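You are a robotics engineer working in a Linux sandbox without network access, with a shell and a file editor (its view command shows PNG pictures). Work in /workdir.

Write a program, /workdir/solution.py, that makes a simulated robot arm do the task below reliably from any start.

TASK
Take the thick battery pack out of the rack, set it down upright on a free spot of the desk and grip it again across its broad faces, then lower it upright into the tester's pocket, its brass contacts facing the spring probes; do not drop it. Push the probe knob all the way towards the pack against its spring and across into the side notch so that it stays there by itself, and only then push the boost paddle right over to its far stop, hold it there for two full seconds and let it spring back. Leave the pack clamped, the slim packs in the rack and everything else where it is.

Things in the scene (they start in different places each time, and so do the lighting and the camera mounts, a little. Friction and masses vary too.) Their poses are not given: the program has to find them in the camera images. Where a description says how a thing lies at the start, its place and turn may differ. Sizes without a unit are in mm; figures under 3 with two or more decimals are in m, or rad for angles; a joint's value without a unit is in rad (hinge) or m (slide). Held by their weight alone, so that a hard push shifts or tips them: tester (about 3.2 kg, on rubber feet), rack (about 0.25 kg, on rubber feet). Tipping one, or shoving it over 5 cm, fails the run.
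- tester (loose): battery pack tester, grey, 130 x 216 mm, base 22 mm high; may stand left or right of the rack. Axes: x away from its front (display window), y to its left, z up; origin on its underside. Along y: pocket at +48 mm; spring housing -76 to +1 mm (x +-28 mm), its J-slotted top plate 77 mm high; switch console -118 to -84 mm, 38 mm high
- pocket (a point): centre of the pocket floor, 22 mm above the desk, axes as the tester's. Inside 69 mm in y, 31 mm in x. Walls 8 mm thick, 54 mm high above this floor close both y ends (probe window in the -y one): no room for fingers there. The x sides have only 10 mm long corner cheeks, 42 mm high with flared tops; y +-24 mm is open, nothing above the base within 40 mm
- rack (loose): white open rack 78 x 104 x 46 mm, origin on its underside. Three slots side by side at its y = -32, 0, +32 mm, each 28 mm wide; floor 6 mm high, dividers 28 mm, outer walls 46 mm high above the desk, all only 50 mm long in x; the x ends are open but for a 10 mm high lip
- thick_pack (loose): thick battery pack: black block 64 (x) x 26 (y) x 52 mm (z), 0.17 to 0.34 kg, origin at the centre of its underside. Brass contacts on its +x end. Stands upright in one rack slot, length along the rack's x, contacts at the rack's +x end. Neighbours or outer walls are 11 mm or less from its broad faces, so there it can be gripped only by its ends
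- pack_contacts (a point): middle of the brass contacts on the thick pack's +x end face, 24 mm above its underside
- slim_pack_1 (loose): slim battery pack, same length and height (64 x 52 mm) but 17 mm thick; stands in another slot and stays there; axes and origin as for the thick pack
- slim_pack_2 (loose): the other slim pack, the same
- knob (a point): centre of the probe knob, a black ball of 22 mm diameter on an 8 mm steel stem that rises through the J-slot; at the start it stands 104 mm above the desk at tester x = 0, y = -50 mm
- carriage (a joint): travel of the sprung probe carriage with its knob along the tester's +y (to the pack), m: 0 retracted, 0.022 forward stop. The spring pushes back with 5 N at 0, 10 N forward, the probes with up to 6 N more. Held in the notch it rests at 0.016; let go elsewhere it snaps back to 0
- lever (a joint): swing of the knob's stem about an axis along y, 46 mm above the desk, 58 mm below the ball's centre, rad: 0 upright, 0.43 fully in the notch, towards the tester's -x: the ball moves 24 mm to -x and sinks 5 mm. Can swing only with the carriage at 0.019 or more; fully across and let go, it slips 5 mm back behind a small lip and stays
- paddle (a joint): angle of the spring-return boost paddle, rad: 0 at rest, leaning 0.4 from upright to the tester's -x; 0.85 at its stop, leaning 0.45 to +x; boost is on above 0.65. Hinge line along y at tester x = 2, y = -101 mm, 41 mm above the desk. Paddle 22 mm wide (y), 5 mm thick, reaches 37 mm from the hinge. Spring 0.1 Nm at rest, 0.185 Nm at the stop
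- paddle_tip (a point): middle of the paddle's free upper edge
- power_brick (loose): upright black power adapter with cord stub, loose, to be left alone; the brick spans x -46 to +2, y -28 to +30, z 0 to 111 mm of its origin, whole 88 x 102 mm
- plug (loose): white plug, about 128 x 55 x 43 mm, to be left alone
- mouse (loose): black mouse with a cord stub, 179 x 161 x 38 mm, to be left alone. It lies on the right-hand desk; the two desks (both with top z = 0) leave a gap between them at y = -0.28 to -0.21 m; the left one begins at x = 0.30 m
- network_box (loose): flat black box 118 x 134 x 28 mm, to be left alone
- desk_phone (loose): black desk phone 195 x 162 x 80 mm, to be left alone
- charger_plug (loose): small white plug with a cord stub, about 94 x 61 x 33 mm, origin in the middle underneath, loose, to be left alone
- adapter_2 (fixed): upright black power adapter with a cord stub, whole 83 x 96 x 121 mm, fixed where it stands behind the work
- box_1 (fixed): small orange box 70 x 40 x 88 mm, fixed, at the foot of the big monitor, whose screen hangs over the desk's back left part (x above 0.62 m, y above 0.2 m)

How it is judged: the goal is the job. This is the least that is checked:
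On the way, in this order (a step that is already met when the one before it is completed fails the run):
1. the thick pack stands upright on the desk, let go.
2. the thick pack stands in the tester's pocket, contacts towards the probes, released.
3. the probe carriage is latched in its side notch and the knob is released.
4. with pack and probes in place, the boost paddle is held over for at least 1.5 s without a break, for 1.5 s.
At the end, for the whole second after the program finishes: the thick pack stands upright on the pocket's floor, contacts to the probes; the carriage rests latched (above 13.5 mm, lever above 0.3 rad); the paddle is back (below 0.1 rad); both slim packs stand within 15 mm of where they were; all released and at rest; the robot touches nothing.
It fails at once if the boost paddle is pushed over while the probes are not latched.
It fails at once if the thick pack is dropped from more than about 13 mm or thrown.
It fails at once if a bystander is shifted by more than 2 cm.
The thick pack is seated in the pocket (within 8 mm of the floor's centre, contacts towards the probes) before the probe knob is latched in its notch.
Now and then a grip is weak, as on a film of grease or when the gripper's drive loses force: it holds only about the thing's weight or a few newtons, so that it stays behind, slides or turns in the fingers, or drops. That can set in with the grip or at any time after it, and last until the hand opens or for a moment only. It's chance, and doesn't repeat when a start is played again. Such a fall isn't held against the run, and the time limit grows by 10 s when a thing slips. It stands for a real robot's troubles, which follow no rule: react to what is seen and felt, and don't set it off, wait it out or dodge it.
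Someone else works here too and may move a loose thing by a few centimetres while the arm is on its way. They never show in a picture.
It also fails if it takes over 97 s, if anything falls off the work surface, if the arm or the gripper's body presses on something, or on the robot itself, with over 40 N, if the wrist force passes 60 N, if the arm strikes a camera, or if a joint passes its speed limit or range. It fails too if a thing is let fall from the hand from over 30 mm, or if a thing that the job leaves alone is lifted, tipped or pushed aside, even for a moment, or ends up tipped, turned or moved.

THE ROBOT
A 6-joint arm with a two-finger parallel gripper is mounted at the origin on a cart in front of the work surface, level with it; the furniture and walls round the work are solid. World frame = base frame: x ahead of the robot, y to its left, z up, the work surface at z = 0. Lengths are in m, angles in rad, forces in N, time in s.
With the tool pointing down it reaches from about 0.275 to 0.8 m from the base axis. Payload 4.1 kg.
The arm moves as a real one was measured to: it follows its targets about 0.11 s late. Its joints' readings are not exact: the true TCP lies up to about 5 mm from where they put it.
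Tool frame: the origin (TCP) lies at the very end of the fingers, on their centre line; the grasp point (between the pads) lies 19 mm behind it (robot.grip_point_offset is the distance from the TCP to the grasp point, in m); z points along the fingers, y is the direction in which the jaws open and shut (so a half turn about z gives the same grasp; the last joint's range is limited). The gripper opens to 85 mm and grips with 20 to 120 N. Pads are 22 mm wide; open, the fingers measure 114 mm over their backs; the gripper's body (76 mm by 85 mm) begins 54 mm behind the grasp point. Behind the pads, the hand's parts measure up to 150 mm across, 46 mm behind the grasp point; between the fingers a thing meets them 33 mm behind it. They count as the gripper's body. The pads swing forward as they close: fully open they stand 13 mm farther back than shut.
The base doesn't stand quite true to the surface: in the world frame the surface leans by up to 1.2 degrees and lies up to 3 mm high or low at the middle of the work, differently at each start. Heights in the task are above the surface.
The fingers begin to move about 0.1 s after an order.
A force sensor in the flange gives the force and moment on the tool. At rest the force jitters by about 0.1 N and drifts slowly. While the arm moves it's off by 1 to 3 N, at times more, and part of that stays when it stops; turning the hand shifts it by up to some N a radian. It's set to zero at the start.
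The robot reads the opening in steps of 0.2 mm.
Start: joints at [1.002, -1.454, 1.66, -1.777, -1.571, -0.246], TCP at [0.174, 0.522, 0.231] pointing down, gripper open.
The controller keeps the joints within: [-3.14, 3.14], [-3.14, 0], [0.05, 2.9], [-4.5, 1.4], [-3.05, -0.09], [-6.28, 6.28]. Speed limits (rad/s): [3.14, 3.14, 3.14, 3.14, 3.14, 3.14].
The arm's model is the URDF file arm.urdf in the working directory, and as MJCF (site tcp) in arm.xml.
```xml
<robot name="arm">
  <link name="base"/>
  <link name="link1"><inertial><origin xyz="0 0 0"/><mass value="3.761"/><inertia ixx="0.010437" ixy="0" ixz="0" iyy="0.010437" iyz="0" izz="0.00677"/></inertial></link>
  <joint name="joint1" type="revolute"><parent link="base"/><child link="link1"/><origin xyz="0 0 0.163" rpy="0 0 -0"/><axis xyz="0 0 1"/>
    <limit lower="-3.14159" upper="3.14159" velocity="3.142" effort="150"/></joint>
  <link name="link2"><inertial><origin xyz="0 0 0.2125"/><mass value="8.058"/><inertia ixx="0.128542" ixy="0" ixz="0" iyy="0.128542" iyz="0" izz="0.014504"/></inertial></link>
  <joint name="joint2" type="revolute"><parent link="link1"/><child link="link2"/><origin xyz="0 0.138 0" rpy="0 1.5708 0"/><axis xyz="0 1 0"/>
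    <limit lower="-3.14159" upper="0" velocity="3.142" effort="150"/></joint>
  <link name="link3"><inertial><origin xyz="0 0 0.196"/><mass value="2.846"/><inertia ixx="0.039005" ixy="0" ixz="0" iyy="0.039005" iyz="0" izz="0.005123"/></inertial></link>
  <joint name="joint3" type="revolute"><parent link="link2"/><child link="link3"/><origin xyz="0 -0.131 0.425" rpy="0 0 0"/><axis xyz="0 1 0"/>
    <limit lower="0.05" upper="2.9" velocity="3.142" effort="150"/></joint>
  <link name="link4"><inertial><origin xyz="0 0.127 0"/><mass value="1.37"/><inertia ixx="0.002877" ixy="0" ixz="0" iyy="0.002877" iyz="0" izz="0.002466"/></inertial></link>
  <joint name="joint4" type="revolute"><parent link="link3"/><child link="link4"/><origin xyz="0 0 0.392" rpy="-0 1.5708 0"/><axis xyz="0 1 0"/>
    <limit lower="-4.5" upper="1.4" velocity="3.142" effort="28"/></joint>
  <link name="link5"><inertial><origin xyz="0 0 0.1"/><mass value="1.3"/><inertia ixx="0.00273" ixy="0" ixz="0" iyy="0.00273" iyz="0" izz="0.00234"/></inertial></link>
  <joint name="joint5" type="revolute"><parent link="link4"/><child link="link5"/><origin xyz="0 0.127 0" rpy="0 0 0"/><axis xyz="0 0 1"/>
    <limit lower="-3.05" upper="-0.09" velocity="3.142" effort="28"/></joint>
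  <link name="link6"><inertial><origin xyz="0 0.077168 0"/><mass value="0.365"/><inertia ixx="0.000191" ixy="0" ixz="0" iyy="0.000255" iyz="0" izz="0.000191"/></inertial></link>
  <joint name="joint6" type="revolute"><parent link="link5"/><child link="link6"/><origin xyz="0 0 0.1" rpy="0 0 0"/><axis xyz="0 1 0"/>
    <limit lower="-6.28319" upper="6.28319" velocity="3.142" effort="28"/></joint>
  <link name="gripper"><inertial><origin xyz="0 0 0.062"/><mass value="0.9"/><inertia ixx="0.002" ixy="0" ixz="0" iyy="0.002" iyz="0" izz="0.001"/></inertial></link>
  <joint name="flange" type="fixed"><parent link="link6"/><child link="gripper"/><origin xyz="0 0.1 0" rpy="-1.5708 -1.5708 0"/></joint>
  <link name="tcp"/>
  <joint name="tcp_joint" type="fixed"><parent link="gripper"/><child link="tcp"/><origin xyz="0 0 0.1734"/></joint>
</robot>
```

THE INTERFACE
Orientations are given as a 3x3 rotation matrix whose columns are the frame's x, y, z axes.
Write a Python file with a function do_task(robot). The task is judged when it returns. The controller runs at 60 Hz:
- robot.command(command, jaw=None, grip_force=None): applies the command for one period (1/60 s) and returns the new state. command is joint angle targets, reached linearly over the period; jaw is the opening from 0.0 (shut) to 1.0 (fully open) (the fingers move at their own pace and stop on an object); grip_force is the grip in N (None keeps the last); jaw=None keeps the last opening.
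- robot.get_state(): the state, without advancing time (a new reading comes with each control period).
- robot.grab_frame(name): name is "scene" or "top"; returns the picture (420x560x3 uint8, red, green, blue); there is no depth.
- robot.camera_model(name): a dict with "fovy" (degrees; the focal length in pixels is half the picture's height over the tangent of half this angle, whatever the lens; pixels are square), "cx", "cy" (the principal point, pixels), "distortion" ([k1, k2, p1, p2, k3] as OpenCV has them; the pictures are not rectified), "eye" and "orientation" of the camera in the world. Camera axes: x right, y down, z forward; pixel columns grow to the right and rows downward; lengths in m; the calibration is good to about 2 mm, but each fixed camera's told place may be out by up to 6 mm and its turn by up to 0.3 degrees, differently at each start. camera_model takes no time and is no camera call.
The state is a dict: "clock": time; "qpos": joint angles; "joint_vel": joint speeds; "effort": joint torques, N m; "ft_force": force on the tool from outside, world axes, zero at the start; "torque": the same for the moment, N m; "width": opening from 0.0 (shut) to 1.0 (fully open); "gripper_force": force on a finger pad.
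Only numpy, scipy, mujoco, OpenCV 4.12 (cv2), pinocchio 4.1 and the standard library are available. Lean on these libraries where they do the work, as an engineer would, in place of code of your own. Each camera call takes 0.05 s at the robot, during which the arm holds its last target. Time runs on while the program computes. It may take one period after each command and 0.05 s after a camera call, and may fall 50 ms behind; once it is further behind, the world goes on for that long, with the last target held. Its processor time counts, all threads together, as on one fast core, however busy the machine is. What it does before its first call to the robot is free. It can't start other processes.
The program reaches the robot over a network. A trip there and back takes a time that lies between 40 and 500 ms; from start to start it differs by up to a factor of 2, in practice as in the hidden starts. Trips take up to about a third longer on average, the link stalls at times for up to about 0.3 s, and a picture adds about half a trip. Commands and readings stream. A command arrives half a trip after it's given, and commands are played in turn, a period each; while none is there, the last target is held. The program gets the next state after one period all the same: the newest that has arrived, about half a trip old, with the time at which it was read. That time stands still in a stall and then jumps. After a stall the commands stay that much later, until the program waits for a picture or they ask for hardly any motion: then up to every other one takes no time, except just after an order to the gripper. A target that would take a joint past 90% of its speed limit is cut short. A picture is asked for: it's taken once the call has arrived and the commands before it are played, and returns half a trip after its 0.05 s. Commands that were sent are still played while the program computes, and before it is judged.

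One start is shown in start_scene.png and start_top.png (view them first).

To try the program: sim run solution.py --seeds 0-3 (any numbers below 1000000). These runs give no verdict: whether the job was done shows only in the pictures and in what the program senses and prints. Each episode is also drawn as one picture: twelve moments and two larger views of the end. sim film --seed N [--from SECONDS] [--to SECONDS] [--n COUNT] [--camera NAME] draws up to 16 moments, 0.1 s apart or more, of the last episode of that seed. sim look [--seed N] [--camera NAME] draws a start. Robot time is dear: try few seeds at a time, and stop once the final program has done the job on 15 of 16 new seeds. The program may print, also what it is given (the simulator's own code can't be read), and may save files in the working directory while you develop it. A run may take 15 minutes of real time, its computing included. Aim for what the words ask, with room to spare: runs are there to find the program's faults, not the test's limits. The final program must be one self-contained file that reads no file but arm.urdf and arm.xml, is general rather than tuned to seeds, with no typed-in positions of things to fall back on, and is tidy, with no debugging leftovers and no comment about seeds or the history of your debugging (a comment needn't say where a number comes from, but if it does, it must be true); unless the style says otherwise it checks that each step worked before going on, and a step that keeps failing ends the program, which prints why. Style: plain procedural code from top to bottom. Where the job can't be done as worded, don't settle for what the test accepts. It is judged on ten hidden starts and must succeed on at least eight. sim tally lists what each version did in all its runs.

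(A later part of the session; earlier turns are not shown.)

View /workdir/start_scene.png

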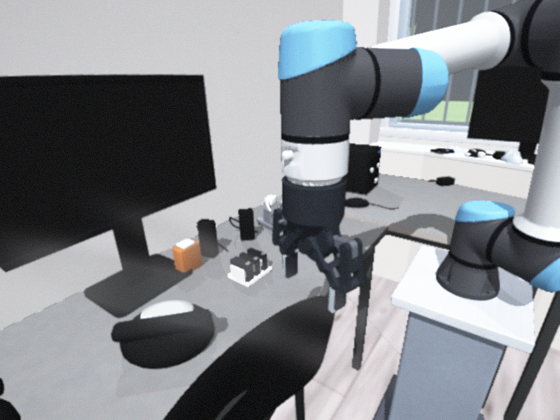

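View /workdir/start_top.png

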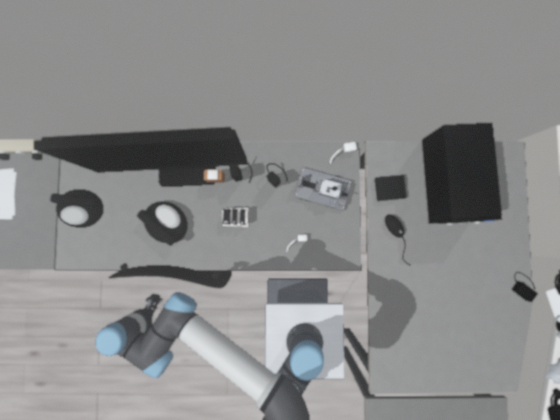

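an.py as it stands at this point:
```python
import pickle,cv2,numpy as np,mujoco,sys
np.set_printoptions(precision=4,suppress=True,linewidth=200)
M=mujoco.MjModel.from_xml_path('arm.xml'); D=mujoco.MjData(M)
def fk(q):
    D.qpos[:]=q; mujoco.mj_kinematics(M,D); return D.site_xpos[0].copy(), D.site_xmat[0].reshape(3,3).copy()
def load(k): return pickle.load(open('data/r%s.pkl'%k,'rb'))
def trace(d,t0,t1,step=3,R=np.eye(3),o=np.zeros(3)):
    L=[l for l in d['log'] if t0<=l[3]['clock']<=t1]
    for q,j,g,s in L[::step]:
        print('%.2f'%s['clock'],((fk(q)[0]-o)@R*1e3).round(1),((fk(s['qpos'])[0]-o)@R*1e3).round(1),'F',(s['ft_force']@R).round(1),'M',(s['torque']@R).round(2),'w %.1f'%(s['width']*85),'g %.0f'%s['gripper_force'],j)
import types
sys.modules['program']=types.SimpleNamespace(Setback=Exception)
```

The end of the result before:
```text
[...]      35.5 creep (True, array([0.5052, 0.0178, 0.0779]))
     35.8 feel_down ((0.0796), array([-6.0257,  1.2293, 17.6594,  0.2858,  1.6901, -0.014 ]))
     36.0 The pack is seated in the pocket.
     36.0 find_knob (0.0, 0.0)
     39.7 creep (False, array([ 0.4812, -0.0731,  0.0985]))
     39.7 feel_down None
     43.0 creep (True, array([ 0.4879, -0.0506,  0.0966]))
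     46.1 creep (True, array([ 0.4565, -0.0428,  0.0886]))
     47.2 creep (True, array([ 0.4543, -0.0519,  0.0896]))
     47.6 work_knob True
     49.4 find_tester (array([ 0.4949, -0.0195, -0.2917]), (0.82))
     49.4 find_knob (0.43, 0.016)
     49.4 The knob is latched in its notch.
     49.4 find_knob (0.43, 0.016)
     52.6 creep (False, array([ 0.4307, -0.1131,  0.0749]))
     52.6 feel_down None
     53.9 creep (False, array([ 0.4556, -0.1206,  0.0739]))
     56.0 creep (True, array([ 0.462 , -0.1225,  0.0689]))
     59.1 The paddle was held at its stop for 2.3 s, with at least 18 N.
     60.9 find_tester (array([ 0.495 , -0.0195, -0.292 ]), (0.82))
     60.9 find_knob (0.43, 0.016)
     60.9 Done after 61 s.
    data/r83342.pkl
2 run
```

```bash
cd /workdir && python -c "
from an import *
from scipy.spatial.transform import Rotation as Ro
d=load(20610); R=Ro.from_euler('z',-.1).as_matrix()
trace(d,43.4,49.5,5,R,np.array([0.5684,0.1721,0.0977]))
print()
trace(d,56.5,61,5,R,np.array([0.5684,0.1721,0.0977]))
"
```

```bash
cd /workdir && python -c "
from an import *
from scipy.spatial.transform import Rotation as Ro
d=load(83342); R=Ro.from_euler('z',-.29).as_matrix()
trace(d,39.6,47.6,6,R,np.array([ 0.4812, -0.0731,  0.0985]))
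"
```

```text
43.41 [ 0. -0.  0.] [ 0. -0.  3.] F [-5.5  2.2  0.5] M [ 0.1   0.21 -0.15] w 48.0 g 0 0.5647058823529412
43.48 [ 0. -0.  0.] [-0.1 -0.   0.9] F [-4.4  2.8 -0.4] M [ 0.1   0.21 -0.16] w 48.0 g 0 0.5647058823529412
43.58 [ 0. -0.  0.] [-0.1 -0.   0.1] F [-4.5  2.8  0.2] M [ 0.11  0.2  -0.15] w 48.0 g 0 0.5647058823529412
43.66 [ 0. -0.  0.] [-0.   0.   0.1] F [-4.6  2.5  0.1] M [ 0.1   0.2  -0.15] w 48.0 g 0 0.0
43.74 [ 0. -0.  0.] [-0. -0.  0.] F [-4.6  2.7  0.1] M [ 0.12  0.2  -0.15] w 48.0 g 0 0.0
43.83 [ 0. -0.  0.] [ 0. -0.  0.] F [-4.5  2.5  0.1] M [ 0.11  0.19 -0.16] w 38.4 g 0 0.0
43.91 [ 0. -0.  0.] [-0. -0.  0.] F [-4.8  2.8  0.4] M [ 0.02  0.21 -0.15] w 26.2 g 0 0.0
43.99 [ 0. -0.  0.] [ 0.4 -0.5  0.4] F [-4.8 -2.2  4.7] M [-1.26  0.26 -0.14] w 18.7 g 49 0.0
44.07 [ 0. -0.  0.] [ 0.4 -0.5  0.4] F [-4.9 -2.3  5. ] M [-1.27  0.25 -0.14] w 18.7 g 49 0.0
44.16 [ 0.   1.3 -0.2] [ 0.4 -0.5  0.4] F [-4.8 -2.2  5. ] M [-1.26  0.25 -0.14] w 18.7 g 49 0.0
44.23 [ 0.   3.  -0.4] [ 0.3 -0.4  0.4] F [-5.2 -2.8  5.4] M [-1.49  0.29 -0.13] w 18.7 g 49 0.0
44.33 [ 0.   4.6 -0.7] [0.4 0.6 0.3] F [-4.7 -3.8  6.9] M [-1.59  0.3  -0.13] w 18.7 g 49 0.0
44.41 [ 0.   6.3 -0.9] [0.6 2.1 0.3] F [-5.4 -4.4  8.7] M [-1.7   0.3  -0.13] w 18.7 g 49 0.0
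44.49 [ 0.   8.  -1.1] [0.7 3.7 0.2] F [-5.2 -4.  10.7] M [-1.8   0.33 -0.13] w 18.7 g 49 0.0
44.58 [ 0.   9.6 -1.2] [0.8 5.3 0.1] F [-4.9 -4.9 12.3] M [-1.92  0.34 -0.12] w 18.7 g 49 0.0
44.65 [ 0.  11.3 -1.3] [0.8 6.8 0.1] F [-5.3 -5.4 13.2] M [-2.02  0.35 -0.14] w 18.7 g 49 0.0
44.74 [ 0.  13.  -1.4] [1.  8.6 0. ] F [-4.9 -6.5 14.2] M [-2.36  0.35 -0.13] w 18.7 g 50 0.0
44.83 [ 0.  14.6 -1.5] [ 1.1 10.2 -0. ] F [-5.1 -6.5 14.8] M [-2.47  0.35 -0.13] w 18.7 g 50 0.0
44.91 [ 0.1 16.  -1.6] [ 1.1 11.8 -0. ] F [-6.  -7.1 16. ] M [-2.72  0.35 -0.12] w 18.7 g 50 0.0
44.99 [ 0.1 16.4 -1.7] [ 1.2 13.3 -0.1] F [-5.4 -8.2 16.8] M [-2.99  0.37 -0.12] w 18.7 g 50 0.0
45.08 [ 0.1 16.7 -1.7] [ 1.2 14.6 -0.1] F [-5.2 -9.  17.4] M [-3.18  0.36 -0.11] w 18.7 g 50 0.0
45.16 [ 0.1 17.  -1.8] [ 1.3 15.1 -0.1] F [-5.  -9.5 18. ] M [-3.27  0.36 -0.12] w 18.7 g 50 0.0
45.24 [ 0.1 17.4 -1.8] [ 1.3 15.5 -0.1] F [-5.1 -9.8 18.3] M [-3.32  0.36 -0.12] w 18.7 g 50 0.0
45.33 [ 0.1 17.7 -1.8] [ 1.3 15.8 -0.2] F [ -4.8 -10.   18.4] M [-3.38  0.36 -0.11] w 18.7 g 50 0.0
45.41 [ 0.1 18.  -1.9] [ 1.3 16.1 -0.2] F [ -5.1 -10.2  18.8] M [-3.44  0.37 -0.12] w 18.7 g 50 0.0
45.49 [ 0.1 18.4 -1.9] [ 1.4 16.4 -0.2] F [ -5.2 -10.5  18.9] M [-3.51  0.37 -0.11] w 18.7 g 50 0.0
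45.58 [ 0.1 18.7 -1.9] [ 1.4 16.7 -0.2] F [ -5.2 -10.6  19.5] M [-3.56  0.37 -0.11] w 18.7 g 50 0.0
45.65 [ 0.1 19.  -1.9] [ 1.4 17.  -0.2] F [ -4.8 -10.6  19.3] M [-3.6   0.37 -0.11] w 18.7 g 50 0.0
45.74 [ 0.1 19.4 -1.9] [ 1.4 17.3 -0.2] F [ -5.3 -10.9  19.4] M [-3.66  0.37 -0.12] w 18.7 g 50 0.0
45.82 [ 0.1 19.7 -1.9] [ 1.4 17.6 -0.2] F [ -5.1 -11.1  19.9] M [-3.71  0.36 -0.12] w 18.7 g 50 0.0
45.91 [ 0.1 20.  -1.9] [ 1.4 18.  -0.2] F [ -5.1 -11.3  19.7] M [-3.77  0.37 -0.12] w 18.7 g 50 0.0
45.99 [ 0.1 20.4 -1.9] [ 1.4 18.3 -0.2] F [ -5.2 -11.8  19.6] M [-3.84  0.37 -0.12] w 18.7 g 50 0.0
46.08 [ 0.1 20.7 -1.9] [ 1.4 18.6 -0.2] F [ -5.1 -11.8  19.4] M [-3.88  0.37 -0.12] w 18.7 g 50 0.0
46.16 [ 0.1 21.  -1.9] [ 1.5 18.9 -0.2] F [ -5.  -12.   19.7] M [-3.94  0.37 -0.12] w 18.7 g 50 0.0
46.24 [ 0.1 21.4 -1.9] [ 1.5 19.2 -0.2] F [ -5.4 -12.4  20. ] M [-4.    0.39 -0.12] w 18.7 g 50 0.0
46.32 [ 0.1 21.7 -1.9] [ 1.5 19.5 -0.2] F [ -5.5 -12.2  20.2] M [-4.05  0.38 -0.11] w 18.7 g 50 0.0
46.41 [ 0.1 22.  -1.9] [ 1.5 19.8 -0.2] F [ -4.9 -12.9  19.9] M [-4.11  0.38 -0.12] w 18.7 g 50 0.0
46.49 [ 0.1 22.3 -1.9] [ 1.5 20.1 -0.2] F [ -5.8 -12.6  19.9] M [-4.16  0.38 -0.12] w 18.7 g 50 0.0
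46.58 [ 0.1 22.7 -1.9] [ 1.5 20.4 -0.2] F [ -5.3 -12.8  19.9] M [-4.21  0.38 -0.12] w 18.7 g 50 0.0
46.66 [ 0.1 23.  -1.9] [ 1.5 20.8 -0.2] F [ -5.3 -13.   20. ] M [-4.28  0.38 -0.12] w 18.7 g 50 0.0
46.74 [ 0.1 23.3 -1.9] [ 1.5 21.1 -0.2] F [ -5.4 -13.3  20.1] M [-4.32  0.38 -0.11] w 18.7 g 50 0.0
46.83 [ 0.1 23.7 -1.9] [ 1.5 21.4 -0.2] F [ -5.2 -13.9  20.1] M [-4.5   0.39 -0.11] w 18.7 g 50 0.0
46.91 [ 0.1 23.8 -1.9] [ 1.5 21.5 -0.2] F [ -5.5 -15.1  20.4] M [-4.94  0.38 -0.11] w 18.7 g 50 0.0
46.99 [ 0.1 22.9 -1.9] [ 1.5 21.7 -0.2] F [ -5.1 -16.8  20.5] M [-5.34  0.39 -0.1 ] w 18.7 g 50 0.0
47.08 [ 0.1 22.4 -1.9] [ 1.6 21.6 -0.2] F [ -4.9 -16.6  20.4] M [-5.15  0.37 -0.1 ] w 18.7 g 50 0.0
47.16 [ 0.1 22.4 -1.9] [ 1.5 21.3 -0.2] F [ -5.  -12.9  19.8] M [-4.18  0.36 -0.11] w 18.7 g 50 0.0
47.24 [ 0.1 22.4 -1.9] [ 1.5 21.  -0.2] F [ -5.4 -12.8  19.7] M [-4.15  0.35 -0.12] w 18.7 g 50 0.0
47.33 [ 0.1 22.4 -1.9] [ 1.5 20.9 -0.2] F [ -5.2 -12.3  19.9] M [-4.13  0.35 -0.13] w 18.7 g 50 0.0
47.41 [ 0.1 22.4 -1.9] [ 1.5 20.9 -0.2] F [ -4.8 -12.8  20. ] M [-4.12  0.36 -0.12] w 18.7 g 50 0.0
47.49 [-1.1 22.4 -1.8] [ 1.5 20.9 -0.2] F [ -4.8 -12.2  19.8] M [-4.12  0.36 -0.11] w 18.7 g 50 0.0
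47.57 [-3.  22.4 -1.8] [ 1.4 20.9 -0.2] F [ -4.7 -12.7  19.9] M [-4.11  0.31 -0.12] w 18.7 g 50 0.0
47.66 [-5.  22.4 -1.8] [ 0.3 20.9 -0.2] F [ -4.1 -12.2  18.8] M [-4.1   0.19 -0.1 ] w 18.7 g 50 0.0
47.74 [-6.9 22.4 -1.9] [-1.4 20.9 -0.2] F [ -3.9 -12.5  17.9] M [-4.12  0.07 -0.1 ] w 18.7 g 50 0.0
47.83 [-8.8 22.4 -2. ] [-3.3 20.9 -0.2] F [ -4.2 -12.5  17. ] M [-4.12 -0.06 -0.1 ] w 18.7 g 50 0.0
47.91 [-10.7  22.4  -2.3] [-5.2 20.9 -0.4] F [ -4.1 -12.   16.3] M [-4.13 -0.2  -0.11] w 18.7 g 50 0.0
47.99 [-12.6  22.4  -2.6] [-7.1 20.9 -0.6] F [ -2.7 -12.5  15.7] M [-4.13 -0.37 -0.11] w 18.7 g 50 0.0
48.08 [-14.5  22.4  -3. ] [-8.9 20.9 -0.8] F [ -3.  -12.4  14.7] M [-4.12 -0.52 -0.12] w 18.7 g 50 0.0
48.16 [-15.6  22.4  -3.3] [-10.8  20.9  -1.2] F [ -3.  -12.5  16.7] M [-4.06 -0.44 -0.07] w 18.7 g 50 0.0
48.24 [-15.3  22.4  -3.3] [-12.8  20.9  -1.6] F [ -3.  -12.5  12.1] M [-4.02 -0.43 -0.04] w 18.7 g 50 0.0
48.33 [-15.1  22.4  -3.3] [-13.9  20.9  -1.9] F [ -3.2 -12.3  13.3] M [-3.99 -0.39  0.09] w 18.7 g 50 0.0
48.41 [-15.1  21.6  -3.1] [-14.   20.9  -2. ] F [ -3.4 -12.7  14.5] M [-4.01 -0.33  0.09] w 18.7 g 50 0.0
48.49 [-15.1  20.8  -3. ] [-13.8  20.8  -2. ] F [ -3.4 -12.5  14. ] M [-3.85 -0.37  0.1 ] w 18.7 g 50 0.0
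48.58 [-15.1  19.9  -2.9] [-13.8  20.2  -1.9] F [ -3.2 -11.4  13.1] M [-3.75 -0.45  0.1 ] w 18.7 g 50 0.0
48.66 [-15.1  19.1  -2.8] [-13.9  19.5  -1.9] F [ -2.7 -11.5  11.8] M [-3.61 -0.53  0.11] w 18.7 g 50 0.0
48.74 [-15.1  18.3  -2.7] [-14.   18.7  -1.9] F [ -2.7 -10.9  10.5] M [-3.47 -0.6   0.09] w 18.7 g 50 0.0
48.83 [-15.1  17.4  -2.6] [-14.   17.9  -1.8] F [ -2.7 -10.8   9.3] M [-3.34 -0.64  0.09] w 18.7 g 50 0.0
48.91 [-15.1  16.6  -2.6] [-14.1  17.1  -1.8] F [-2.5 -9.5  8.3] M [-3.18 -0.71  0.08] w 18.7 g 49 0.0
48.99 [-15.1  15.8  -2.5] [-14.1  16.4  -1.8] F [-1.7 -7.6  7.7] M [-2.59 -0.77  0.1 ] w 18.7 g 49 0.0
49.08 [-15.1  15.   -2.5] [-14.2  15.9  -1.8] F [-1.7 -3.9  6.4] M [-1.6  -0.82  0.09] w 18.7 g 49 0.0
49.16 [-15.1  14.8  -2.5] [-14.3  15.4  -1.8] F [-1.7  0.5  5.3] M [-0.62 -0.86  0.08] w 18.7 g 49 0.5647058823529412
49.24 [-15.1  14.8  -2.5] [-14.4  15.1  -1.8] F [-1.9  2.7  4.7] M [ 0.14 -0.87  0.08] w 18.7 g 49 0.5647058823529412
49.33 [-15.1  14.8  -2.5] [-14.9  14.9  -2.2] F [-4.8  2.6 -0.6] M [ 0.09  0.24 -0.15] w 25.8 g 0 0.5647058823529412
49.41 [-15.1  14.8  -2.5] [-15.1  14.8  -2.5] F [-4.6  2.3 -0. ] M [ 0.11  0.2  -0.14] w 38.1 g 0 0.5647058823529412
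49.49 [-15.1  14.8  -2.5] [-15.1  14.8  -2.5] F [-4.6  2.9  0.4] M [ 0.11  0.19 -0.15] w 47.8 g 0 0.5647058823529412

56.51 [-10.1  18.8  -1. ] [-10.1  18.8   0.5] F [-4.9  2.6  0.3] M [ 0.12  0.21 -0.16] w 48.0 g 0 0.5647058823529412
56.59 [-10.1  18.8  -1. ] [-10.2  18.8  -0.8] F [-4.8  2.6 -0.1] M [ 0.11  0.2  -0.14] w 48.0 g 0 0.5647058823529412
56.67 [-10.1  18.8  -1. ] [-10.1  18.8  -1. ] F [-4.9  2.7  0.3] M [ 0.11  0.21 -0.15] w 48.0 g 0 0.0
56.76 [-10.1  18.8  -1. ] [-10.1  18.8  -1. ] F [-4.5  2.7 -0. ] M [ 0.1   0.2  -0.16] w 48.0 g 0 0.0
56.84 [-10.1  18.8  -1. ] [-10.1  18.8  -1. ] F [-4.3  2.9  0.2] M [ 0.12  0.2  -0.15] w 45.5 g 0 0.0
56.92 [-10.1  18.8  -1. ] [-10.1  18.8  -1. ] F [-4.7  2.8  0. ] M [ 0.11  0.19 -0.15] w 33.6 g 0 0.0
57.01 [-10.1  18.8  -1. ] [-9.8 17.9 -0.8] F [ -5.9 -12.3   9.6] M [-3.8   0.76 -0.12] w 21.3 g 7 0.0
57.09 [-10.1  18.8  -1. ] [-9.6 17.6 -0.5] F [ -7.3 -10.4   9.3] M [-3.43  0.84 -0.12] w 18.7 g 49 0.0
57.17 [-10.1  18.8  -1.1] [-9.6 17.5 -0.5] F [ -6.5 -10.1   9.5] M [-3.41  0.84 -0.12] w 18.7 g 49 0.0
57.26 [-10.1  19.2  -1.2] [-9.6 17.6 -0.5] F [ -6.9 -10.3   9.1] M [-3.42  0.83 -0.13] w 18.7 g 49 0.0
57.34 [-10.1  19.5  -1.4] [-9.6 17.7 -0.5] F [ -7.2 -10.6  10.6] M [-3.57  0.9  -0.13] w 18.7 g 49 0.0
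57.42 [-10.1  19.8  -1.6] [-9.5 17.8 -0.6] F [ -7.7 -11.2  12. ] M [-3.64  0.99 -0.13] w 18.7 g 49 0.0
57.51 [-10.1  20.2  -1.7] [-9.5 18.1 -0.6] F [ -8.1 -10.7  13.9] M [-3.68  1.11 -0.14] w 18.7 g 49 0.0
57.59 [-10.1  20.5  -1.8] [-9.4 18.4 -0.6] F [ -8.3 -11.2  15.2] M [-3.76  1.19 -0.14] w 18.7 g 49 0.0
57.67 [-10.1  20.8  -1.9] [-9.4 18.8 -0.7] F [ -8.6 -11.7  16. ] M [-3.81  1.26 -0.13] w 18.7 g 49 0.0
57.76 [-10.1  21.2  -2. ] [-9.3 19.1 -0.7] F [ -8.8 -11.8  16.8] M [-3.87  1.32 -0.14] w 18.7 g 49 0.0
57.84 [-10.1  21.5  -2. ] [-9.3 19.4 -0.7] F [ -8.9 -12.   17.7] M [-3.94  1.36 -0.14] w 18.7 g 49 0.0
57.92 [-10.1  21.8  -2. ] [-9.2 19.7 -0.7] F [ -9.  -12.1  18.3] M [-4.    1.39 -0.13] w 18.7 g 49 0.0
58.01 [-10.1  22.2  -2.1] [-9.2 20.  -0.7] F [ -9.1 -12.3  18.8] M [-4.06  1.41 -0.14] w 18.7 g 49 0.0
58.09 [-10.1  22.5  -2.1] [-9.2 20.4 -0.7] F [ -8.8 -12.8  19.3] M [-4.11  1.44 -0.13] w 18.7 g 49 0.0
58.17 [-10.1  22.8  -2.1] [-9.2 20.7 -0.8] F [ -9.  -13.   19.5] M [-4.17  1.45 -0.13] w 18.7 g 49 0.0
58.26 [-10.1  23.1  -2.1] [-9.2 21.  -0.7] F [ -9.3 -13.2  19.7] M [-4.23  1.45 -0.13] w 18.7 g 49 0.0
58.34 [-10.1  23.5  -2.1] [-9.2 21.3 -0.8] F [ -9.  -13.4  19.6] M [-4.29  1.46 -0.12] w 18.7 g 49 0.0
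58.42 [-10.1  23.8  -2.1] [-9.2 21.6 -0.7] F [ -8.8 -14.2  20. ] M [-4.48  1.47 -0.12] w 18.7 g 49 0.0
58.51 [-10.1  24.   -2.1] [-9.1 21.8 -0.8] F [ -8.9 -16.3  20.3] M [-4.93  1.5  -0.13] w 18.7 g 50 0.0
58.59 [-10.1  23.   -2.1] [-9.1 22.  -0.8] F [ -9.3 -17.2  20.4] M [-5.33  1.52 -0.12] w 18.7 g 50 0.0
58.67 [-10.1  22.5  -2.1] [-9.  21.9 -0.8] F [ -8.8 -16.6  20.4] M [-5.14  1.49 -0.11] w 18.7 g 50 0.0
58.76 [-10.1  22.5  -2.1] [-9.1 21.5 -0.8] F [ -9.2 -13.2  19.3] M [-4.15  1.42 -0.13] w 18.7 g 49 0.0
58.84 [-10.1  22.5  -2.1] [-9.2 21.2 -0.8] F [ -9.1 -12.9  19.4] M [-4.11  1.43 -0.13] w 18.7 g 49 0.0
58.92 [-10.1  22.5  -2.1] [-9.2 21.1 -0.8] F [ -8.8 -13.   19.4] M [-4.1   1.43 -0.12] w 18.7 g 49 0.0
59.00 [-10.1  22.5  -2.1] [-9.2 21.1 -0.8] F [ -9.  -12.9  19.3] M [-4.08  1.42 -0.12] w 18.7 g 49 0.0
59.09 [-11.2  22.5  -2.3] [-9.2 21.1 -0.8] F [ -8.8 -12.8  19.4] M [-4.09  1.42 -0.13] w 18.7 g 49 0.0
59.17 [-13.1  22.5  -2.5] [-9.2 21.1 -0.8] F [ -8.3 -12.5  19.2] M [-4.08  1.35 -0.13] w 18.7 g 49 0.0
59.26 [-15.   22.5  -2.9] [-10.3  21.1  -0.9] F [ -7.6 -12.4  18.1] M [-4.08  1.18 -0.12] w 18.7 g 49 0.0
59.34 [-16.9  22.5  -3.4] [-11.9  21.1  -1.3] F [ -7.2 -12.4  16.3] M [-4.06  0.96 -0.12] w 18.7 g 49 0.0
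59.42 [-18.7  22.5  -3.9] [-13.8  21.   -1.8] F [ -6.2 -12.6  14.7] M [-4.05  0.67 -0.12] w 18.7 g 49 0.0
59.51 [-20.5  22.5  -4.5] [-15.6  21.   -2.3] F [ -5.8 -12.6  12.9] M [-4.06  0.41 -0.11] w 18.7 g 49 0.0
59.59 [-20.3  22.5  -4.5] [-17.4  21.   -2.8] F [ -5.  -12.5  11.6] M [-4.06  0.17 -0.12] w 18.7 g 49 0.0
59.67 [-20.   22.5  -4.5] [-18.9  21.   -3.3] F [ -4.7 -12.4  11.6] M [-4.06  0.06 -0.12] w 18.7 g 49 0.0
59.76 [-20.   22.   -4.5] [-19.2  21.   -3.5] F [ -5.2 -12.3  12.3] M [-4.07  0.14 -0.12] w 18.7 g 49 0.0
59.84 [-20.   21.1  -4.4] [-19.1  20.9  -3.5] F [ -5.1 -12.5  13.7] M [-4.03  0.22 -0.11] w 18.7 g 49 0.0
59.92 [-20.   20.3  -4.2] [-19.   20.5  -3.4] F [ -5.1 -12.   12.4] M [-3.93  0.14 -0.12] w 18.7 g 49 0.0
60.01 [-20.   19.5  -4.1] [-19.   19.8  -3.4] F [ -4.5 -11.4  11.3] M [-3.79  0.02 -0.12] w 18.7 g 49 0.0
60.09 [-20.   18.7  -4. ] [-19.1  19.1  -3.4] F [ -3.9 -10.7   9.9] M [-3.66 -0.12 -0.11] w 18.7 g 49 0.0
60.17 [-20.   17.8  -4. ] [-19.1  18.3  -3.3] F [ -3.9 -10.4   8.9] M [-3.52 -0.23 -0.12] w 18.7 g 49 0.0
60.26 [-20.   17.   -3.9] [-19.1  17.5  -3.3] F [-3.5 -9.8  8.2] M [-3.37 -0.33 -0.11] w 18.7 g 49 0.0
60.34 [-20.   16.2  -3.9] [-19.1  16.7  -3.3] F [-2.7 -9.2  7.4] M [-3.23 -0.4  -0.1 ] w 18.7 g 49 0.0
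60.42 [-20.   15.3  -3.9] [-19.1  15.9  -3.3] F [-3.  -8.7  7.5] M [-3.1  -0.44 -0.11] w 18.7 g 49 0.0
60.51 [-20.   14.5  -3.9] [-19.1  15.1  -3.3] F [-2.9 -8.6  7. ] M [-2.96 -0.47 -0.11] w 18.7 g 49 0.0
60.59 [-20.   13.7  -3.9] [-19.2  14.4  -3.2] F [-2.5 -5.6  6.2] M [-2.24 -0.56 -0.12] w 18.7 g 49 0.0
60.67 [-20.   13.   -3.9] [-19.2  14.   -3.2] F [-1.6 -1.2  4.8] M [-0.95 -0.77 -0.13] w 18.7 g 49 0.5647058823529412
60.76 [-20.   13.   -3.9] [-19.3  13.7  -3.2] F [-1.1  4.   3.9] M [ 0.32 -0.99 -0.14] w 18.7 g 49 0.5647058823529412
60.84 [-20.   13.   -3.9] [-19.3  13.5  -3.2] F [-2.4  6.7  2.8] M [ 1.16 -0.49 -0.18] w 19.4 g 32 0.5647058823529412
60.92 [-20.   13.   -3.9] [-19.9  13.1  -3.7] F [-4.8  3.  -0.2] M [ 0.12  0.21 -0.16] w 30.7 g 0 0.5647058823529412
```

```text
39.60 [ 0. -0.  0.] [ 0.1 -0.   3.6] F [ 0.4 -1.9  0.7] M [0.05 0.   0.06] w 48.0 g 0 0.5647058823529412
39.70 [ 0. -0.  0.] [-0.  -0.   0.8] F [ 0.5 -2.3 -0.1] M [0.05 0.02 0.06] w 48.0 g 0 0.5647058823529412
39.80 [ 0. -0.  0.] [ 0.  -0.   0.1] F [-0.  -2.   0.3] M [0.05 0.02 0.05] w 48.0 g 0 0.5647058823529412
39.90 [ 0. -0.  0.] [ 0. -0.  0.] F [ 0.4 -2.2  0.4] M [0.05 0.02 0.05] w 48.0 g 0 0.0
40.00 [ 0. -0.  0.] [ 0. -0.  0.] F [ 0.4 -2.1  0.3] M [0.05 0.02 0.06] w 43.3 g 0 0.0
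40.10 [ 0. -0.  0.] [ 0. -0.  0.] F [ 0.3 -2.2  0.4] M [0.05 0.02 0.05] w 28.6 g 0 0.0
40.20 [ 0. -0.  0.] [ 0.4 -0.6  0.4] F [ 0.4 -7.2  5.6] M [-1.34  0.06  0.09] w 18.9 g 49 0.0
40.30 [ 0.   0.3 -0. ] [ 0.4 -0.6  0.5] F [ 0.4 -7.6  5.3] M [-1.33  0.05  0.09] w 18.9 g 49 0.0
40.40 [ 0.   2.2 -0.3] [ 0.4 -0.5  0.4] F [ 0.4 -8.1  5.5] M [-1.51  0.08  0.09] w 18.9 g 49 0.0
40.50 [ 0.   4.2 -0.6] [0.5 0.5 0.4] F [ 0.4 -7.9  7.5] M [-1.64  0.09  0.11] w 18.9 g 49 0.0
40.60 [ 0.   6.2 -0.8] [0.6 2.3 0.3] F [-0.2 -8.6  9.9] M [-1.74  0.1   0.1 ] w 18.9 g 49 0.0
40.70 [ 0.   8.1 -1. ] [0.8 4.1 0.2] F [ 0.8 -9.6 11.9] M [-1.87  0.12  0.1 ] w 18.9 g 49 0.0
40.80 [ 0.  10.1 -1.2] [0.9 6.  0.1] F [  0.4 -10.5  13.8] M [-2.    0.13  0.1 ] w 18.9 g 49 0.0
40.90 [ 0.  12.  -1.3] [1.  7.9 0. ] F [  0.5 -10.1  15. ] M [-2.11  0.13  0.1 ] w 18.9 g 49 0.0
41.00 [ 0.  14.  -1.4] [ 1.   9.8 -0. ] F [  0.5 -11.   15.6] M [-2.45  0.13  0.11] w 18.9 g 50 0.0
41.10 [ 0.  16.  -1.5] [ 1.1 11.7 -0.1] F [  0.9 -12.3  17. ] M [-2.78  0.13  0.11] w 18.9 g 50 0.0
41.20 [ 0.  16.4 -1.6] [ 1.1 13.5 -0.2] F [  0.6 -13.2  17.4] M [-3.08  0.13  0.11] w 18.9 g 50 0.0
41.30 [ 0.  16.8 -1.6] [ 1.2 14.6 -0.2] F [  0.4 -14.5  17.7] M [-3.25  0.13  0.13] w 18.9 g 50 0.0
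41.40 [ 0.  17.2 -1.7] [ 1.2 15.1 -0.2] F [  0.7 -14.6  17.7] M [-3.34  0.13  0.12] w 18.9 g 50 0.0
41.50 [ 0.  17.6 -1.7] [ 1.2 15.5 -0.2] F [  0.1 -14.9  18.5] M [-3.42  0.14  0.12] w 18.9 g 50 0.0
41.60 [ 0.  18.  -1.8] [ 1.3 15.9 -0.2] F [  0.8 -15.2  18.8] M [-3.47  0.13  0.13] w 18.9 g 50 0.0
41.70 [ 0.  18.4 -1.8] [ 1.3 16.3 -0.3] F [  0.4 -15.5  19.3] M [-3.54  0.13  0.13] w 18.9 g 50 0.0
41.80 [ 0.  18.8 -1.8] [ 1.3 16.6 -0.3] F [  0.4 -15.8  19.3] M [-3.61  0.12  0.13] w 18.9 g 50 0.0
41.90 [ 0.  19.2 -1.8] [ 1.3 17.  -0.3] F [  0.7 -16.1  19.3] M [-3.68  0.12  0.14] w 18.9 g 50 0.0
42.00 [ 0.  19.6 -1.9] [ 1.3 17.4 -0.3] F [  0.6 -16.3  19.6] M [-3.75  0.13  0.12] w 18.9 g 50 0.0
42.10 [-0.  20.  -1.9] [ 1.3 17.8 -0.3] F [  0.5 -16.5  19.9] M [-3.8   0.14  0.14] w 18.9 g 50 0.0
42.20 [-0.  20.4 -1.9] [ 1.3 18.1 -0.3] F [  0.2 -16.6  20.1] M [-3.87  0.13  0.14] w 18.9 g 50 0.0
42.30 [-0.  20.8 -1.9] [ 1.3 18.5 -0.3] F [  0.2 -16.7  20.3] M [-3.94  0.14  0.14] w 18.9 g 50 0.0
42.40 [-0.  21.2 -1.9] [ 1.4 18.9 -0.3] F [  0.1 -17.   20.2] M [-4.01  0.13  0.14] w 18.9 g 50 0.0
42.50 [-0.  21.6 -1.9] [ 1.4 19.3 -0.3] F [  0.7 -17.2  20.1] M [-4.07  0.14  0.14] w 18.9 g 50 0.0
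42.60 [-0.  22.  -1.9] [ 1.4 19.7 -0.3] F [  0.6 -17.6  20.1] M [-4.14  0.14  0.14] w 18.9 g 50 0.0
42.70 [-0.  22.4 -1.9] [ 1.3 20.  -0.3] F [  0.9 -17.7  20.1] M [-4.21  0.13  0.14] w 18.9 g 50 0.0
42.80 [-0.  22.8 -1.9] [ 1.4 20.4 -0.3] F [  0.8 -18.   20.2] M [-4.28  0.13  0.15] w 18.9 g 50 0.0
42.90 [-0.  23.2 -1.9] [ 1.4 20.8 -0.3] F [  0.7 -18.3  19.9] M [-4.36  0.13  0.14] w 18.9 g 50 0.0
43.00 [-0.  23.5 -1.9] [ 1.4 21.1 -0.3] F [  0.6 -20.1  19.9] M [-4.83  0.13  0.16] w 18.9 g 50 0.0
43.10 [-0.  22.5 -1.9] [ 1.4 21.3 -0.3] F [  0.3 -21.9  19.8] M [-5.31  0.13  0.16] w 18.9 g 50 0.0
43.20 [-0.  22.  -1.9] [ 1.4 21.1 -0.3] F [  0.1 -20.1  19.9] M [-4.73  0.1   0.15] w 18.9 g 50 0.0
43.30 [-0.  22.  -1.9] [ 1.4 20.6 -0.3] F [ -0.1 -18.2  20.3] M [-4.14  0.11  0.14] w 18.9 g 50 0.0
43.40 [-0.  22.  -1.9] [ 1.4 20.4 -0.3] F [  0.2 -17.6  20. ] M [-4.11  0.11  0.14] w 18.9 g 50 0.0
43.50 [-0.  22.  -1.9] [ 1.4 20.3 -0.3] F [  0.4 -17.2  20.2] M [-4.1   0.11  0.14] w 18.9 g 50 0.0
43.60 [-1.2 22.  -1.8] [ 1.4 20.4 -0.3] F [  0.5 -17.9  20.2] M [-4.1   0.1   0.14] w 18.9 g 50 0.0
43.70 [-3.5 22.  -1.8] [ 1.  20.3 -0.3] F [  0.7 -17.5  19.7] M [-4.11  0.02  0.15] w 18.9 g 50 0.0
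43.80 [-5.8 22.  -1.8] [-0.7 20.3 -0.3] F [  0.7 -17.4  18.5] M [-4.12 -0.09  0.14] w 18.9 g 50 0.0
43.90 [-8.1 22.  -2. ] [-3.  20.3 -0.3] F [  1.5 -17.3  18. ] M [-4.14 -0.25  0.14] w 18.9 g 50 0.0
44.00 [-10.4  22.   -2.2] [-5.2 20.3 -0.4] F [  2.3 -17.2  17.4] M [-4.15 -0.43  0.14] w 18.9 g 50 0.0
44.10 [-12.7  22.   -2.6] [-7.6 20.3 -0.7] F [  2.7 -17.2  15.6] M [-4.15 -0.62  0.14] w 18.9 g 50 0.0
44.20 [-14.9  22.   -3.1] [-9.8 20.3 -0.9] F [  2.5 -17.6  15.6] M [-4.13 -0.8   0.15] w 18.9 g 50 0.0
44.30 [-17.1  22.   -3.7] [-12.1  20.4  -1.4] F [  2.6 -17.6  13.8] M [-3.78 -0.67 -0.03] w 18.9 g 50 0.0
44.40 [-19.3  22.   -4.4] [-14.5  20.4  -2.1] F [  1.4 -17.2  12. ] M [-3.78 -0.51 -0.07] w 18.9 g 50 0.0
44.50 [-21.5  22.   -5.2] [-16.8  20.4  -2.8] F [  1.9 -17.4  14.3] M [-4.02 -0.5   0.34] w 18.9 g 50 0.0
44.60 [-23.7  21.9  -6.1] [-19.   20.4  -3.5] F [  0.5 -17.7  15. ] M [-4.09 -0.09  0.24] w 18.9 g 51 0.0
44.70 [-25.8  21.9  -7. ] [-21.1  20.4  -4.2] F [  0.7 -17.1  16.9] M [-4.05 -0.17  0.28] w 18.9 g 51 0.0
44.80 [-26.6  21.9  -7.3] [-23.3  20.4  -5.2] F [ -1.1 -17.6  17.2] M [-4.    0.35  0.26] w 18.9 g 52 0.0
44.90 [-27.   21.9  -7.5] [-24.8  20.4  -5.8] F [ -1.5 -17.6  18.4] M [-4.04  0.34  0.27] w 18.9 g 52 0.0
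45.00 [-27.5  21.9  -7.6] [-25.5  20.4  -6.1] F [ -1.1 -17.7  17.4] M [-4.04  0.22  0.26] w 18.9 g 52 0.0
45.10 [-28.   21.9  -7.8] [-26.1  20.4  -6.2] F [ -0.5 -17.8  16.7] M [-4.04  0.09  0.27] w 18.9 g 52 0.0
45.20 [-28.4  21.9  -7.9] [-26.5  20.4  -6.4] F [ -0.1 -18.3  16. ] M [-4.04 -0.02  0.27] w 18.9 g 52 0.0
45.30 [-28.9  21.9  -8.1] [-27.1  20.5  -6.6] F [ -0.6 -17.9  14.8] M [-3.73  0.18 -0.2 ] w 18.9 g 52 0.0
45.40 [-29.3  21.9  -8.3] [-27.6  20.4  -6.9] F [ -0.6 -18.1  13.5] M [-4.08  0.13  0.29] w 18.9 g 52 0.0
45.50 [-29.8  21.9  -8.6] [-28.1  20.4  -7.2] F [ -0.6 -17.4  13.9] M [-4.09  0.13  0.29] w 18.9 g 52 0.0
45.60 [-30.2  21.9  -8.8] [-28.5  20.4  -7.4] F [ -1.  -18.1  14.4] M [-4.1   0.14  0.29] w 18.9 g 52 0.0
45.70 [-30.7  21.9  -9.1] [-28.9  20.4  -7.6] F [ -0.8 -17.7  14.7] M [-4.1   0.15  0.29] w 18.9 g 52 0.0
45.80 [-31.1  21.9  -9.3] [-29.3  20.4  -7.8] F [ -0.4 -17.2  15.7] M [-4.11  0.16  0.27] w 18.9 g 52 0.0
45.90 [-31.5  21.9  -9.5] [-29.8  20.4  -8. ] F [ -0.7 -17.1  15.6] M [-4.1   0.08  0.28] w 18.9 g 52 0.0
46.00 [-32.   21.9  -9.7] [-30.   20.4  -8.1] F [  1.7 -17.2  15.7] M [-4.05 -0.5   0.28] w 18.9 g 52 0.0
46.10 [-32.3  21.9  -9.9] [-30.2  20.4  -8.2] F [  3.5 -17.4  16.2] M [-4.01 -1.02  0.29] w 18.9 g 52 0.0
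46.20 [-32.   21.9  -9.9] [-30.4  20.4  -8.2] F [  5.6 -16.8  16. ] M [-3.97 -1.53  0.29] w 18.9 g 52 0.0
46.30 [-31.8  21.8  -9.9] [-30.4  20.4  -8.3] F [  4.8 -16.9  17.3] M [-3.97 -1.35  0.28] w 18.9 g 52 0.0
46.40 [-31.8  20.8  -9.6] [-30.2  20.3  -8.3] F [  2.6 -17.2  19. ] M [-3.9  -0.83  0.29] w 18.9 g 52 0.0
46.50 [-31.8  19.8  -9.4] [-30.2  19.8  -8.2] F [  3.1 -16.2  16.8] M [-3.79 -1.02  0.29] w 18.9 g 52 0.0
46.60 [-31.8  18.8  -9.2] [-30.3  19.   -8.1] F [  5.4 -16.1  13.6] M [-3.65 -1.4   0.3 ] w 18.9 g 52 0.0
46.70 [-31.8  17.8  -9.1] [-30.4  18.   -8. ] F [  6.3 -15.2  10.7] M [-3.48 -1.76  0.31] w 18.9 g 52 0.0
46.80 [-31.8  16.8  -9. ] [-30.4  17.1  -7.9] F [  7.1 -14.7   8.7] M [-3.31 -2.    0.32] w 18.9 g 52 0.0
46.90 [-31.8  15.8  -9. ] [-30.4  16.1  -7.9] F [  7.6 -14.4   7.3] M [-3.16 -2.14  0.33] w 18.9 g 52 0.0
47.00 [-31.8  14.8  -8.9] [-30.4  15.2  -7.9] F [  8.4 -13.6   7.2] M [-3.   -2.22  0.33] w 18.9 g 51 0.0
47.10 [-31.8  13.8  -8.9] [-30.4  14.3  -7.9] F [  7.8 -13.    6.9] M [-2.83 -2.25  0.33] w 18.9 g 51 0.0
47.20 [-31.8  12.8  -8.9] [-30.4  13.6  -7.9] F [ 8.2 -7.9  7.2] M [-1.48 -2.28  0.33] w 18.9 g 51 0.0
47.30 [-31.8  12.7  -8.9] [-30.6  13.1  -7.9] F [ 3.2 -2.9 10.4] M [ 0.01 -0.87 -0.29] w 18.9 g 52 0.5647058823529412
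47.40 [-31.8  12.7  -8.9] [-31.1  12.9  -8.1] F [ 0.7 -1.   0.8] M [ 0.38 -0.08  0.06] w 21.3 g 1 0.5647058823529412
47.50 [-31.8  12.7  -8.9] [-31.8  12.7  -8.9] F [ 1.  -1.8  0.2] M [0.03 0.01 0.05] w 35.8 g 0 0.5647058823529412
47.60 [-31.8  12.7  -8.9] [-31.8  12.6  -8.9] F [ 0.2 -1.8  0.3] M [0.05 0.01 0.05] w 47.8 g 0 0.5647058823529412
```

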